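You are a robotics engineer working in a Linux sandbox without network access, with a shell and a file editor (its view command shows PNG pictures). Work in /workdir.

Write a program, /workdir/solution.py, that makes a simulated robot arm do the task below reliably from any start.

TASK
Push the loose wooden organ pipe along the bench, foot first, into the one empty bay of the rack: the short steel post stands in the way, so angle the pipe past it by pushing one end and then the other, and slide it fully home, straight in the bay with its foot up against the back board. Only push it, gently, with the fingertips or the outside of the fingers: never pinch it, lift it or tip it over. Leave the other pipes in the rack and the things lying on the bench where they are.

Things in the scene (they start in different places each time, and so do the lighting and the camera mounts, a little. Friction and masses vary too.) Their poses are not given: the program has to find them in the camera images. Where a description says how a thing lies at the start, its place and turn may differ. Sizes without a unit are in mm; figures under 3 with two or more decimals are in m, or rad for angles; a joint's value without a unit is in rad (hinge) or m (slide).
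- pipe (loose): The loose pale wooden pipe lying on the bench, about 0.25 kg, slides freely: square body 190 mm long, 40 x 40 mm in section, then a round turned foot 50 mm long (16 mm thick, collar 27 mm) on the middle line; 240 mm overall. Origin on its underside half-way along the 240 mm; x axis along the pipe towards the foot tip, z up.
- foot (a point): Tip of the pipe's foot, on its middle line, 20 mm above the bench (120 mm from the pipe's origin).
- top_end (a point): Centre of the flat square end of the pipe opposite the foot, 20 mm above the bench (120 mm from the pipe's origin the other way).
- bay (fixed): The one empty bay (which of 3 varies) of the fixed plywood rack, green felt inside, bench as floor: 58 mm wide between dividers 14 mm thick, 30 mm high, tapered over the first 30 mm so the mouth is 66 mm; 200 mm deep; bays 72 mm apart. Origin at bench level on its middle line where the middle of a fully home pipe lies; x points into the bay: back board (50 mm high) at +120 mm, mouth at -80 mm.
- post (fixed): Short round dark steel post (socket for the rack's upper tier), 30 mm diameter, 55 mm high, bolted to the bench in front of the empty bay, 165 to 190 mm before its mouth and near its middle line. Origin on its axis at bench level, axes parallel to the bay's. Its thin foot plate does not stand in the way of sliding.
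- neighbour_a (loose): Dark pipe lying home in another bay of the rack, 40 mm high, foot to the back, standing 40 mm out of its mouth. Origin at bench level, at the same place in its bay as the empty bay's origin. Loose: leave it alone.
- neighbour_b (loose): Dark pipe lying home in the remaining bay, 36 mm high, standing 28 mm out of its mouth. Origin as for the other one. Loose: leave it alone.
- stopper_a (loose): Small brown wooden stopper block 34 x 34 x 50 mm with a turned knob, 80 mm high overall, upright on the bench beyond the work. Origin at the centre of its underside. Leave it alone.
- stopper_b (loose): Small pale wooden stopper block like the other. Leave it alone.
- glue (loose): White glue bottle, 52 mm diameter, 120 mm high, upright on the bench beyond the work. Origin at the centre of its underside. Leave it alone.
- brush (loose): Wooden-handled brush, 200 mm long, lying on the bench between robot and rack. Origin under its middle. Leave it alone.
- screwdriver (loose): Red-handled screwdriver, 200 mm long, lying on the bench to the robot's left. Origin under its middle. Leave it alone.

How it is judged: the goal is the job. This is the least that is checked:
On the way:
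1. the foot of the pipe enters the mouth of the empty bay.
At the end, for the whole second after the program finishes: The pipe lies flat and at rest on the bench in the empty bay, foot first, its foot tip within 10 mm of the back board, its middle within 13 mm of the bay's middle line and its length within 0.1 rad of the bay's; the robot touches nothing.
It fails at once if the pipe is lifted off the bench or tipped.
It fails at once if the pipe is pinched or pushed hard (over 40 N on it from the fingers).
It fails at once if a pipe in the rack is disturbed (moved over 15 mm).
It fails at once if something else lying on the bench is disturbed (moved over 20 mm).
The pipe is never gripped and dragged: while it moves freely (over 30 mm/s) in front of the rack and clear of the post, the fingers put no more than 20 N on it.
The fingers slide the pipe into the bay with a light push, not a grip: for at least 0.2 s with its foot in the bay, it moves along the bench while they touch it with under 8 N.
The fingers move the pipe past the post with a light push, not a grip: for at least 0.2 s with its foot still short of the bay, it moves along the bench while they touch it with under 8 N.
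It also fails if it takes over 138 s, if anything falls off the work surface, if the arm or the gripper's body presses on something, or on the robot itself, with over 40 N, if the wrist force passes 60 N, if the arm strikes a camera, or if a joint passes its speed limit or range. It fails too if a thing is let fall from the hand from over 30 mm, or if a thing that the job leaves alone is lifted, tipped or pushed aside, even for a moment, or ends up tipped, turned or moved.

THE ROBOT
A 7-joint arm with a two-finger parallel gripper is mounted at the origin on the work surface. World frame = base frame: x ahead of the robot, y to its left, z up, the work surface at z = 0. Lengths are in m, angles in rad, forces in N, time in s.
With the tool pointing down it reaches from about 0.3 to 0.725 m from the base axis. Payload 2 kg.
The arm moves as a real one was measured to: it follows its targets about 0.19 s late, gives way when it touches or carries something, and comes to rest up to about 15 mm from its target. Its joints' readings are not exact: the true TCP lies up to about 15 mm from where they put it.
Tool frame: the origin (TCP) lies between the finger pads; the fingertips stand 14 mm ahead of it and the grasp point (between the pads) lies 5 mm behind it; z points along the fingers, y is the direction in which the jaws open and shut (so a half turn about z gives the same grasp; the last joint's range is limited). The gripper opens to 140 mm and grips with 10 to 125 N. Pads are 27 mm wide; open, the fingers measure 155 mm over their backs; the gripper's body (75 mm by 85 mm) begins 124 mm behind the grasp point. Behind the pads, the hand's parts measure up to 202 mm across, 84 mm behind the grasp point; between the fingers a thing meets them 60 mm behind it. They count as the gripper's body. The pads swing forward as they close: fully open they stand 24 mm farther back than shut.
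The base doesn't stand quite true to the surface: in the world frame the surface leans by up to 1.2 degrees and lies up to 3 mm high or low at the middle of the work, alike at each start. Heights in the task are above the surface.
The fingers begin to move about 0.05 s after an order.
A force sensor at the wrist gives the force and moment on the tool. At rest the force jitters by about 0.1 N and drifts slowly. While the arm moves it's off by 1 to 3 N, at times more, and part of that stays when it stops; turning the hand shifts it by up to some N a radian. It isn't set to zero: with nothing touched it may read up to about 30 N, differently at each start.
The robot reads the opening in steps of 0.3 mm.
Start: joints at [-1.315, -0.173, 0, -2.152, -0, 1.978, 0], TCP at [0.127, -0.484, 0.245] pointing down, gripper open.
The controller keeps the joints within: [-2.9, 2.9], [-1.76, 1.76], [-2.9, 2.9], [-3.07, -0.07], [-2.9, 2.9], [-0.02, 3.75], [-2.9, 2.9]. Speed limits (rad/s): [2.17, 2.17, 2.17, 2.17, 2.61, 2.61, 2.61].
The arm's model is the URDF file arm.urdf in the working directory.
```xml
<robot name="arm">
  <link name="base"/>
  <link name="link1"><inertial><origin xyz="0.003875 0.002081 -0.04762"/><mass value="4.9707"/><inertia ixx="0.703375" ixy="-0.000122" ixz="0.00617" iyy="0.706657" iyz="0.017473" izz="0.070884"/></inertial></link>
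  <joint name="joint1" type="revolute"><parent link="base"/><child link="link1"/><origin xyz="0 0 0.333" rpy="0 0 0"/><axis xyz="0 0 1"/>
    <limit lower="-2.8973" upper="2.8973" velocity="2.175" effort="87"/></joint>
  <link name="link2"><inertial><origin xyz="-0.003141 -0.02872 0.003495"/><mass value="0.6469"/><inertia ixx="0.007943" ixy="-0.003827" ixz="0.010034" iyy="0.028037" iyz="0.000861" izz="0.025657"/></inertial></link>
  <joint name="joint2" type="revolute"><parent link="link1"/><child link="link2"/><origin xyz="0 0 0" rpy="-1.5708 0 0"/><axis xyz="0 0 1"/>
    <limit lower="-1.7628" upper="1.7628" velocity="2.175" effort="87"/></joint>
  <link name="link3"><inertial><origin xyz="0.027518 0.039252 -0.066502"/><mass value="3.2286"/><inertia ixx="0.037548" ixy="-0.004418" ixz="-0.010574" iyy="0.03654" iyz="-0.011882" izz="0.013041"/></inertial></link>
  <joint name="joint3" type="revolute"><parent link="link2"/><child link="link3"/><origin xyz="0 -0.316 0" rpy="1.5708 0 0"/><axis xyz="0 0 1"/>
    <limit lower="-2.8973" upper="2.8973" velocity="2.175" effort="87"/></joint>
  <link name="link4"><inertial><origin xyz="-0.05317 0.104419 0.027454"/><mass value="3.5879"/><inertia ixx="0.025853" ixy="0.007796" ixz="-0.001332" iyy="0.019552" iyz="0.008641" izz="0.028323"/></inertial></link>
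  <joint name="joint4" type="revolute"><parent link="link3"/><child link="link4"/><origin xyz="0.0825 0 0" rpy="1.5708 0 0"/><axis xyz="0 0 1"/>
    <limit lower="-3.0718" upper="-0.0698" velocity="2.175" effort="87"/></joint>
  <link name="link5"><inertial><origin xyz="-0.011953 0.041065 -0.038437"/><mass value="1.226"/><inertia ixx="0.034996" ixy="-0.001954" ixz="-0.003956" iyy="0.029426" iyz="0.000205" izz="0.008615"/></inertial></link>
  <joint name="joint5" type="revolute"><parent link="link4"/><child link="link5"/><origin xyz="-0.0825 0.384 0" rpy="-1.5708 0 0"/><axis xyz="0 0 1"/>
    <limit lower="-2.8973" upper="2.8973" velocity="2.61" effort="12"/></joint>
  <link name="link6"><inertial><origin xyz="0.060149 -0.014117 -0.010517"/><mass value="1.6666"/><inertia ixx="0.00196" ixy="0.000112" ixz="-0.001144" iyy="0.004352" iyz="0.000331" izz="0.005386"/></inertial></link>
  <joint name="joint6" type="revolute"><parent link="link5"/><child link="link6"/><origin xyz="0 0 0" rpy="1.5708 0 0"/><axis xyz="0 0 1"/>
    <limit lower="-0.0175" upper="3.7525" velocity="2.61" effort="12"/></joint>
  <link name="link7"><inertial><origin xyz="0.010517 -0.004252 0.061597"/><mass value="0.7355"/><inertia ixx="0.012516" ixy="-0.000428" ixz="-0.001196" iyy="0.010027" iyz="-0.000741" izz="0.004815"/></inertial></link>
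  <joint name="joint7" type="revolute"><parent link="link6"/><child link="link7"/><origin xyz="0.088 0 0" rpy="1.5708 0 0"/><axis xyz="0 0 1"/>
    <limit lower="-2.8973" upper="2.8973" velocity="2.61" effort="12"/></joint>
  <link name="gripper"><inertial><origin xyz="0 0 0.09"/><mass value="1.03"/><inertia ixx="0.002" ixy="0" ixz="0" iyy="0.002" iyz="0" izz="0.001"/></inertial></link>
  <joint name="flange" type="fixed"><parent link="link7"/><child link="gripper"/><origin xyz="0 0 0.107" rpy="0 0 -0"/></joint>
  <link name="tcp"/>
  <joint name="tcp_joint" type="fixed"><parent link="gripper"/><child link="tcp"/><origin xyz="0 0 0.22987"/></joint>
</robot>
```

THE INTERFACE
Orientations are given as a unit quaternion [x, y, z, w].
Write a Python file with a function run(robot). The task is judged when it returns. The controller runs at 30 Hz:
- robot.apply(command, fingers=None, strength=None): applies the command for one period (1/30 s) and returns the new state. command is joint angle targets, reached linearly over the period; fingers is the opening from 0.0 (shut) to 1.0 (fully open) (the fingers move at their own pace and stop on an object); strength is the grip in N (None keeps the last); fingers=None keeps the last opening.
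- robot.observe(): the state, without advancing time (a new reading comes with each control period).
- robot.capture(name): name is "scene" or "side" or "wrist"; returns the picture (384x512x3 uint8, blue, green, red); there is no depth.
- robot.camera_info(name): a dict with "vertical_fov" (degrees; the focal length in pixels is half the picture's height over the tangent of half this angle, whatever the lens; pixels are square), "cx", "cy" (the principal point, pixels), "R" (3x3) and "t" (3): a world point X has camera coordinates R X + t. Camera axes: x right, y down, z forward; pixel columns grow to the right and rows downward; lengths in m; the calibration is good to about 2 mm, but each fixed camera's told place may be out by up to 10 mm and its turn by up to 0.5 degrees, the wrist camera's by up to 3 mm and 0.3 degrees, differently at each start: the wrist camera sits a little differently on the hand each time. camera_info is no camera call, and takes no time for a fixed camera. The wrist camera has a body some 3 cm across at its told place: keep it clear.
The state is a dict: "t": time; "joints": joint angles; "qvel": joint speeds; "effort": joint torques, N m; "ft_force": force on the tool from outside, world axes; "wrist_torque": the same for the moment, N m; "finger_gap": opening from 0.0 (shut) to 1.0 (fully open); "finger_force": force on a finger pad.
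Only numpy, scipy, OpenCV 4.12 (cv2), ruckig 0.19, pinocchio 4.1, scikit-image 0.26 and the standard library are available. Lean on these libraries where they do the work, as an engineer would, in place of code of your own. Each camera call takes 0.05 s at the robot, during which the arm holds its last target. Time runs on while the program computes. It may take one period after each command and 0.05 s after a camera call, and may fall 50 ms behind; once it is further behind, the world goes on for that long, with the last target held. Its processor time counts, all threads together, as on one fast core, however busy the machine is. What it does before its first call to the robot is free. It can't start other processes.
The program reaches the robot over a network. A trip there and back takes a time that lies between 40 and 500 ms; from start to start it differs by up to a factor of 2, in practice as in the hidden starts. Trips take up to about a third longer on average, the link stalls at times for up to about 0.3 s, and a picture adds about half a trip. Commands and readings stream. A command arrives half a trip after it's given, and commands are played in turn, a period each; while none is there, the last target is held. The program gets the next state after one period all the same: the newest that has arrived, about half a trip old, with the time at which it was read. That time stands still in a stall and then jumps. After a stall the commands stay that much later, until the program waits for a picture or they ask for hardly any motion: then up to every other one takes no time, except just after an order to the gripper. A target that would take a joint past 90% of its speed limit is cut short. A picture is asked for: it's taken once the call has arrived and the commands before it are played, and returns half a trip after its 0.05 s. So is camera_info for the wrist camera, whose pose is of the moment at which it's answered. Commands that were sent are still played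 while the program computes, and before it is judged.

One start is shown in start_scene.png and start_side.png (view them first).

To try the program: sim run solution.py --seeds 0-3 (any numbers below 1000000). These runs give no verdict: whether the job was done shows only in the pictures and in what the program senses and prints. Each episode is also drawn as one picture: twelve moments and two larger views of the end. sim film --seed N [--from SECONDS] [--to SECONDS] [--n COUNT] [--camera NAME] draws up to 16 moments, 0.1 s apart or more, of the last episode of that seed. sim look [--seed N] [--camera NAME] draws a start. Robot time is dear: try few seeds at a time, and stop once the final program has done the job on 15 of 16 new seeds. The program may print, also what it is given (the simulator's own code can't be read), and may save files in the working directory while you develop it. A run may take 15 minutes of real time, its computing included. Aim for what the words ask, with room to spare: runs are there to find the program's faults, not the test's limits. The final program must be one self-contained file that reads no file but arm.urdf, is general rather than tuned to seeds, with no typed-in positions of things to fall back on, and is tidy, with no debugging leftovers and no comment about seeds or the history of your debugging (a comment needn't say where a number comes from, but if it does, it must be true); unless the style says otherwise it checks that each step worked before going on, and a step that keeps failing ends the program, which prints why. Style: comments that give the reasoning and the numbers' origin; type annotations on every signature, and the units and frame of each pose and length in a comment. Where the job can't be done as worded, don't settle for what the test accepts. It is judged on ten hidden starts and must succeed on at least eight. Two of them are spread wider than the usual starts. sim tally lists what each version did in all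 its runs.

View /workdir/start_scene.png

View /workdir/start_side.png

```bash
cd /workdir; ls -la; sim --help; sim run --help; sim look --help; sim film --help; nproc; python3 --version
```

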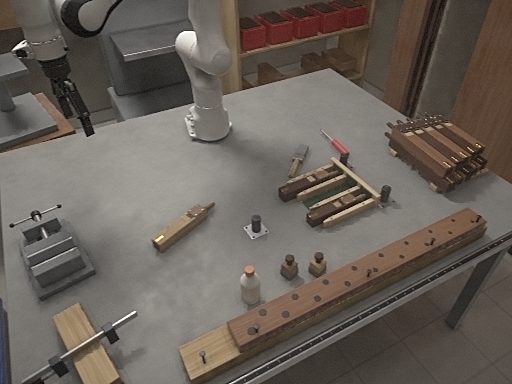

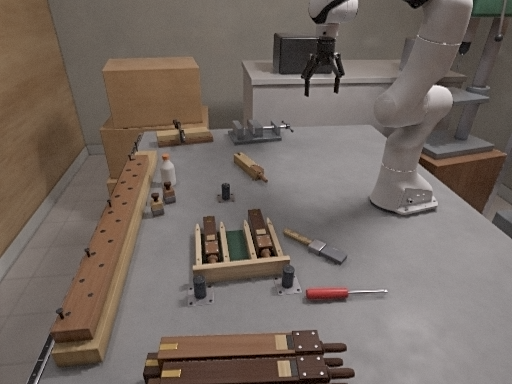

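```text
total 576
drwxr-xr-x  3 agent agent   4096 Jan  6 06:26 .
drwxr-xr-x 23 root  root    4096 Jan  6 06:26 ..
-rw-r--r--  1 agent agent   3564 Jan  1  1970 arm.urdf
drwxr-xr-x  2 agent agent   4096 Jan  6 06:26 pics
-rw-r--r--  1 agent agent 295289 Jan  1  1970 start_scene.png
-rw-r--r--  1 agent agent 271470 Jan  1  1970 start_side.png
usage: sim [-h] {run,look,film,tally} ...

positional arguments:
  {run,look,film,tally}

options:
  -h, --help            show this help message and exit
usage: sim run [-h] [--seeds SEEDS] [--film] program

positional arguments:
  program

options:
  -h, --help     show this help message and exit
  --seeds SEEDS
  --film
usage: sim look [-h] [--seed SEED] [--camera CAMERA]

options:
  -h, --help       show this help message and exit
  --seed SEED
  --camera CAMERA
usage: sim film [-h] [--seed SEED] [--from START] [--to STOP] [--n N]
                [--camera CAMERA]

options:
  -h, --help       show this help message and exit
  --seed SEED
  --from START
  --to STOP
  --n N
  --camera CAMERA
4
Python 3.13.15
```

```bash
cd /workdir; for s in 0 1 2 3 4 5 6 7; do sim look --seed $s; done; sim look --seed 0 --camera wrist; ls pics; sim tally
```

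```text
picture: /workdir/pics/look_1.png
picture: /workdir/pics/look_2.png
picture: /workdir/pics/look_3.png
picture: /workdir/pics/look_4.png
picture: /workdir/pics/look_5.png
picture: /workdir/pics/look_6.png
picture: /workdir/pics/look_7.png
picture: /workdir/pics/look_8.png
picture: /workdir/pics/look_9.png
look_1.png
look_2.png
look_3.png
look_4.png
look_5.png
look_6.png
look_7.png
look_8.png
look_9.png
no runs yet
```

```bash
cd /workdir; python3 -c "
import cv2,numpy as np
I=[cv2.imread(f'pics/look_{i}.png') for i in range(1,10)]
print([i.shape for i in I])
if I[0].shape[1]<600:
  cv2.imwrite('m.png',np.vstack([np.hstack(I[k*3:k*3+3]) for k in range(3)]))
else:
  cv2.imwrite('m.png',np.vstack(I[:4]))
"
```

View /workdir/m.png

```text
[(384, 512, 3), (384, 512, 3), (384, 512, 3), (384, 512, 3), (384, 512, 3), (384, 512, 3), (384, 512, 3), (384, 512, 3), (384, 512, 3)]
```

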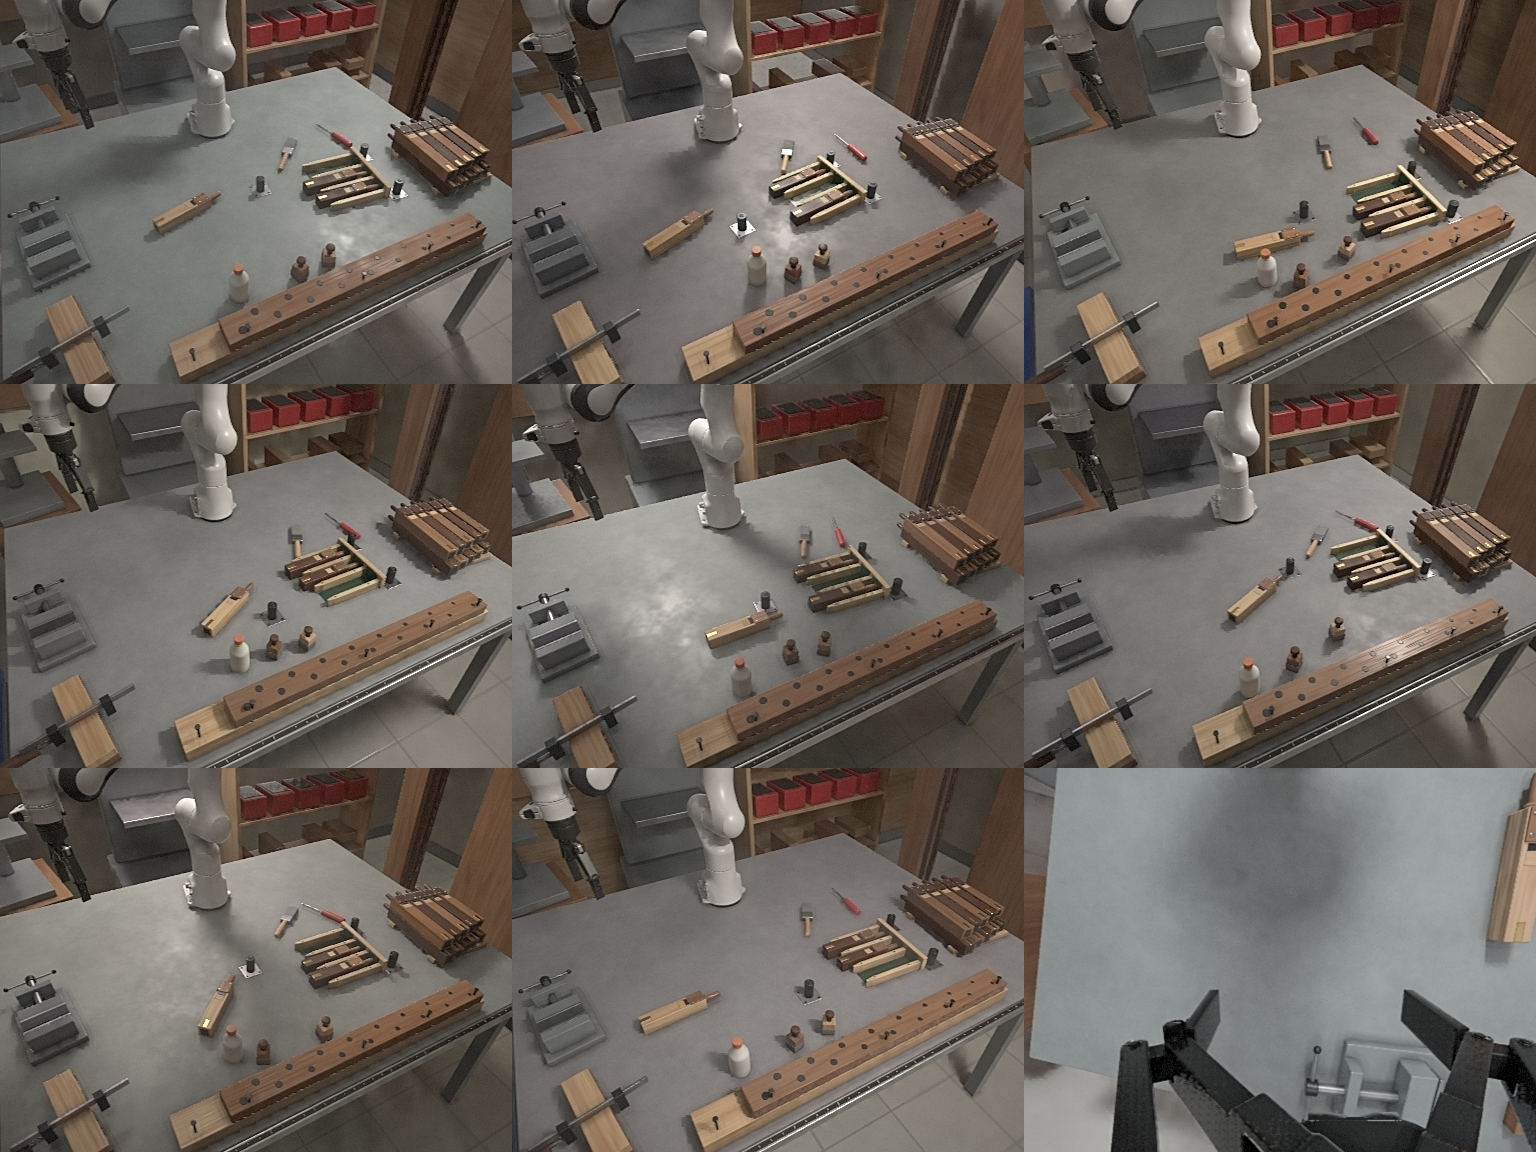

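```bash
cd /workdir; mkdir -p d; cat > ex1.py <<'E'
import numpy as np, pinocchio as pin, cv2, pickle, time, os
M=pin.buildModelFromUrdf('arm.urdf'); D=M.createData(); F=M.getFrameId('tcp')
def fk(q):
    pin.framesForwardKinematics(M,D,np.array(q,float)); return D.oMf[F].copy()
def Rd(yaw):
    c,s=np.cos(yaw),np.sin(yaw); return np.array([[c,s,0],[s,-c,0],[0,0,-1.]])
def ik(p,R,q):
    q=np.array(q,float)
    for i in range(100):
        T=fk(q); e=np.r_[p-T.translation,pin.log3(R@T.rotation.T)]
        J=pin.computeFrameJacobian(M,D,q,F,pin.LOCAL_WORLD_ALIGNED)
        J[:,2]=0
        q+=0.5*J.T@np.linalg.solve(J@J.T+1e-5*np.eye(6),e)
    return q
def run(robot):
    s=robot.observe(); print(s); q=np.array(s['joints']); print(fk(q))
    out=[]
    def snap(n):
        im=robot.capture(n); ci=robot.camera_info(n); s=robot.observe(); out.append((n,im,ci,s)); return ci,s
    for n in ['scene','side','wrist']:
        t=robot.observe()['t']; ci,s=snap(n); print(n,ci,t,s['t'])
    T=fk(q);R=np.array(ci['R']);t=np.array(ci['t'])
    print('cam in tcp',T.rotation.T@(-R.T@t-T.translation),T.rotation.T@R.T)
    def go(p,yaw,d,f=0.):
        nonlocal q
        q1=ik(np.array(p),Rd(yaw),q); n=int(d*30)
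        for k in range(n):
            u=(k+1)/n; robot.apply(q+(q1-q)*(10*u**3-15*u**4+6*u**5),fingers=f)
        q=q1
        for k in range(25): s=robot.apply(q)
        print(p,yaw,q.round(2),(fk(s['joints']).translation-p).round(4),np.round(s['ft_force'],1),s['t'])
        snap('wrist')
    go([.5,-.2,.25],0,3)
    go([.5,0.05,.25],0,2)
    go([.5,.25,.25],0,2)
    go([.5,.1,.15],0,2)
    snap('scene');snap('side')
    go([.5,-.15,.15],0,2)
    go([.5,-.15,.15],-1.57,2)
    snap('scene');snap('side')
    pickle.dump(out,open(f'd/ex1_{int(time.time()*1000)}.pkl','wb'))
E
sim run ex1.py --seeds 0-1; ls d
```

```text
seed 0: ran (28.16 s)
  peaks (forces smoothed over 0.04 s; joint_speed as a share of its limit): {'wrist_N': 0.78, 'joint_speed': 0.55}
  printed:
    {'t': 0.0, 'joints': array([-1.31499973e+00, -1.73833719e-01,  1.08737083e-04, -2.15124527e+00,
           -8.63228871e-08,  1.97847151e+00,  3.99883596e-06]), 'qvel': array([-0.00162444, -0.00035541, -0.00149666,  0.00031204,  0.00049553,
            0.00164318,  0.00012549]), 'effort': array([ -0.51877899, -25.46602219,  -0.77668421,  23.67169679,
             0.62190332,   2.46997182,   0.02711981]), 'ft_force': array([  4.89764196,   9.21105172, -15.4156116 ]), 'wrist_torque': array([ 0.30089427, -0.01724902,  0.08384808]), 'finger_force': 0.0, 'finger_gap': 0.9994285714285712}
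      R =
       0.253117   -0.967436 0.000257026
      -0.967435   -0.253117 -0.00102839
     0.00105996 1.16465e-05   -0.999999
      p =  0.126633 -0.483986   0.24563
    
    scene {'vertical_fov': 51.93627368428107, 'cx': 259.9690471031558, 'cy': 194.59101155290335, 'R': array([[ 0.44731104,  0.89430843,  0.01119279],
           [ 0.61542246, -0.29869015, -0.7294103 ],
           [-0.6489746 ,  0.33316157, -0.6839849 ]]), 't': array([-0.19635035, -0.26520705,  1.63865074])} 0.0 0.3417
    side {'vertical_fov': 59.26696575642815, 'cx': 257.36325359516246, 'cy': 194.27906042133648, 'R': array([[-9.92174687e-01,  1.24857357e-01,  1.77454258e-04],
           [ 6.36608516e-02,  5.07100381e-01, -8.59532722e-01],
           [-1.07408971e-01, -8.52795312e-01, -5.11080687e-01]]), 't': array([0.49073066, 0.01861424, 1.18772944])} 0.3417 0.8167
    wrist {'vertical_fov': 69.61201524045964, 'cx': 254.1088605121442, 'cy': 195.53281722612027, 'R': array([[ 0.9673438 ,  0.25346067, -0.00191295],
           [ 0.24636713, -0.93844354,  0.24213005],
           [ 0.05957525, -0.23469429, -0.97024192]]), 't': array([ 0.02498213, -0.51743622,  0.34051913])} 0.8167 1.65
    cam in tcp [-0.08045745  0.02396785 -0.21017527] [[-3.57568985e-04  9.70499570e-01  2.41102584e-01]
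     [-9.99998129e-01 -8.05338809e-04  1.75864002e-03]
     [ 1.90092865e-03 -2.41101504e-01  9.70498043e-01]]
    [0.5, -0.2, 0.25] 0 [-0.38 -0.06  0.   -2.01 -0.    1.95 -0.38] [-0.001   0.0006 -0.003 ] [ -3.3   5.2 -15.6] 5.475
    [0.5, 0.05, 0.25] 0 [ 0.1  -0.17  0.   -2.13  0.    1.97  0.1 ] [ 0.0085 -0.0011 -0.0032] [ -3.1   5.  -15.5] 9.15
    [0.5, 0.25, 0.25] 0 [ 0.46  0.    0.   -1.94 -0.    1.94  0.46] [ 0.     -0.0027 -0.0032] [ -3.    5.3 -15.5] 12.85
    [0.5, 0.1, 0.15] 0 [ 0.2  -0.05  0.   -2.27 -0.    2.22  0.2 ] [ 0.0023  0.0018 -0.0031] [ -3.1   5.6 -15.3] 16.5417
    [0.5, -0.15, 0.15] 0 [-0.29 -0.02  0.   -2.23 -0.    2.21 -0.29] [-0.0057  0.003  -0.002 ] [ -3.1   5.6 -15.3] 21.175
    [0.5, -0.15, 0.15] -1.57 [-0.29 -0.02  0.   -2.23 -0.    2.21  1.28] [-0.0058  0.0027 -0.002 ] [  5.9   9.4 -15.5] 24.875
seed 1: ran (27.32 s)
  peaks (forces smoothed over 0.04 s; joint_speed as a share of its limit): {'wrist_N': 0.81, 'joint_speed': 0.55}
  printed:
    {'t': 0.0, 'joints': array([-1.31499714e+00, -1.73831343e-01,  1.05121199e-04, -2.15124785e+00,
            6.46109923e-07,  1.97847837e+00, -1.12601331e-06]), 'qvel': array([-0.00138964,  0.00024091,  0.0015668 ,  0.00170112,  0.00069709,
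            0.00042437,  0.00058551]), 'effort': array([ -0.5132916 , -25.42519075,  -0.75705504,  23.72030207,
             0.65827546,   2.48565395,   0.0264805 ]), 'ft_force': array([ 1.31581087, -8.92534172, -3.97901397]), 'wrist_torque': array([ 0.01941587, -0.01442172,  0.0259693 ]), 'finger_force': 0.0, 'finger_gap': 0.9994285714285712}
      R =
       0.253121   -0.967435 0.000258762
      -0.967434   -0.253121  -0.0010299
     0.00106186 1.03535e-05   -0.999999
      p =  0.126633 -0.483987  0.245629
    
    scene {'vertical_fov': 51.93627368428107, 'cx': 259.9690471031558, 'cy': 194.59101155290335, 'R': array([[ 0.46580716,  0.88474132,  0.01601549],
           [ 0.59558342, -0.30008009, -0.74513913],
           [-0.65444945,  0.3566297 , -0.66671671]]), 't': array([-0.21323358, -0.26577774,  1.62311939])} 0.0 0.3167
    side {'vertical_fov': 59.26696575642815, 'cx': 257.36325359516246, 'cy': 194.27906042133648, 'R': array([[-0.98758571,  0.15226861, -0.03858404],
           [ 0.1114525 ,  0.50615414, -0.85521127],
           [-0.11069236, -0.84889472, -0.51684132]]), 't': array([ 0.48406515, -0.00680536,  1.2091133 ])} 0.3167 0.75
    wrist {'vertical_fov': 69.61201524045964, 'cx': 254.1088605121442, 'cy': 195.53281722612027, 'R': array([[ 0.9673438 ,  0.25346067, -0.00191292],
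           [ 0.24636712, -0.93844355,  0.24213001],
           [ 0.05957527, -0.23469425, -0.97024193]]), 't': array([ 0.02498126, -0.51743614,  0.34051866])} 0.75 1.5083
    cam in tcp [-0.08045812  0.02396618 -0.21017676] [[-3.53707250e-04  9.70500041e-01  2.41100697e-01]
     [-9.99998128e-01 -8.01892562e-04  1.76080029e-03]
     [ 1.90219360e-03 -2.41099623e-01  9.70498508e-01]]
    [0.5, -0.2, 0.25] 0 [-0.38 -0.06  0.   -2.01 -0.    1.95 -0.38] [-0.001   0.0006 -0.003 ] [ 2.9 -3.2 -3.4] 5.325
    [0.5, 0.05, 0.25] 0 [ 0.1  -0.17  0.   -2.13  0.    1.97  0.1 ] [ 0.0085 -0.0011 -0.0032] [ 2.7 -3.  -3.9] 8.925
    [0.5, 0.25, 0.25] 0 [ 0.46  0.    0.   -1.94 -0.    1.94  0.46] [ 0.0001 -0.0027 -0.0032] [ 3.  -3.4 -3.7] 12.5083
    [0.5, 0.1, 0.15] 0 [ 0.2  -0.05  0.   -2.27 -0.    2.22  0.2 ] [ 0.0023  0.0018 -0.0031] [ 2.6 -3.1 -4.3] 16.1333
    [0.5, -0.15, 0.15] 0 [-0.29 -0.02  0.   -2.23 -0.    2.21 -0.29] [-0.0057  0.003  -0.002 ] [ 3.  -3.4 -4.1] 20.6583
    [0.5, -0.15, 0.15] -1.57 [-0.29 -0.02  0.   -2.23 -0.    2.21  1.28] [-0.0058  0.0027 -0.002 ] [ 0.7 -9.3 -4. ] 24.275
seed 0 drawn, picture: /workdir/pics/film_2_0.png
seed 1 drawn, picture: /workdir/pics/film_2_1.png
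2 run
ex1_1799216894654.pkl
ex1_1799216894812.pkl
```

```bash
cd /workdir; python3 -c "
import cv2,numpy as np,pickle,glob
for k,f in enumerate(sorted(glob.glob('d/ex1*'))):
  o=pickle.load(open(f,'rb'))
  I=[x[1] for x in o[3:]]
  I=I[:9]
  cv2.imwrite(f'm{k}.png',np.vstack([np.hstack(I[k*3:k*3+3]) for k in range(3)]))
"
```

View /workdir/m0.png

View /workdir/m1.png

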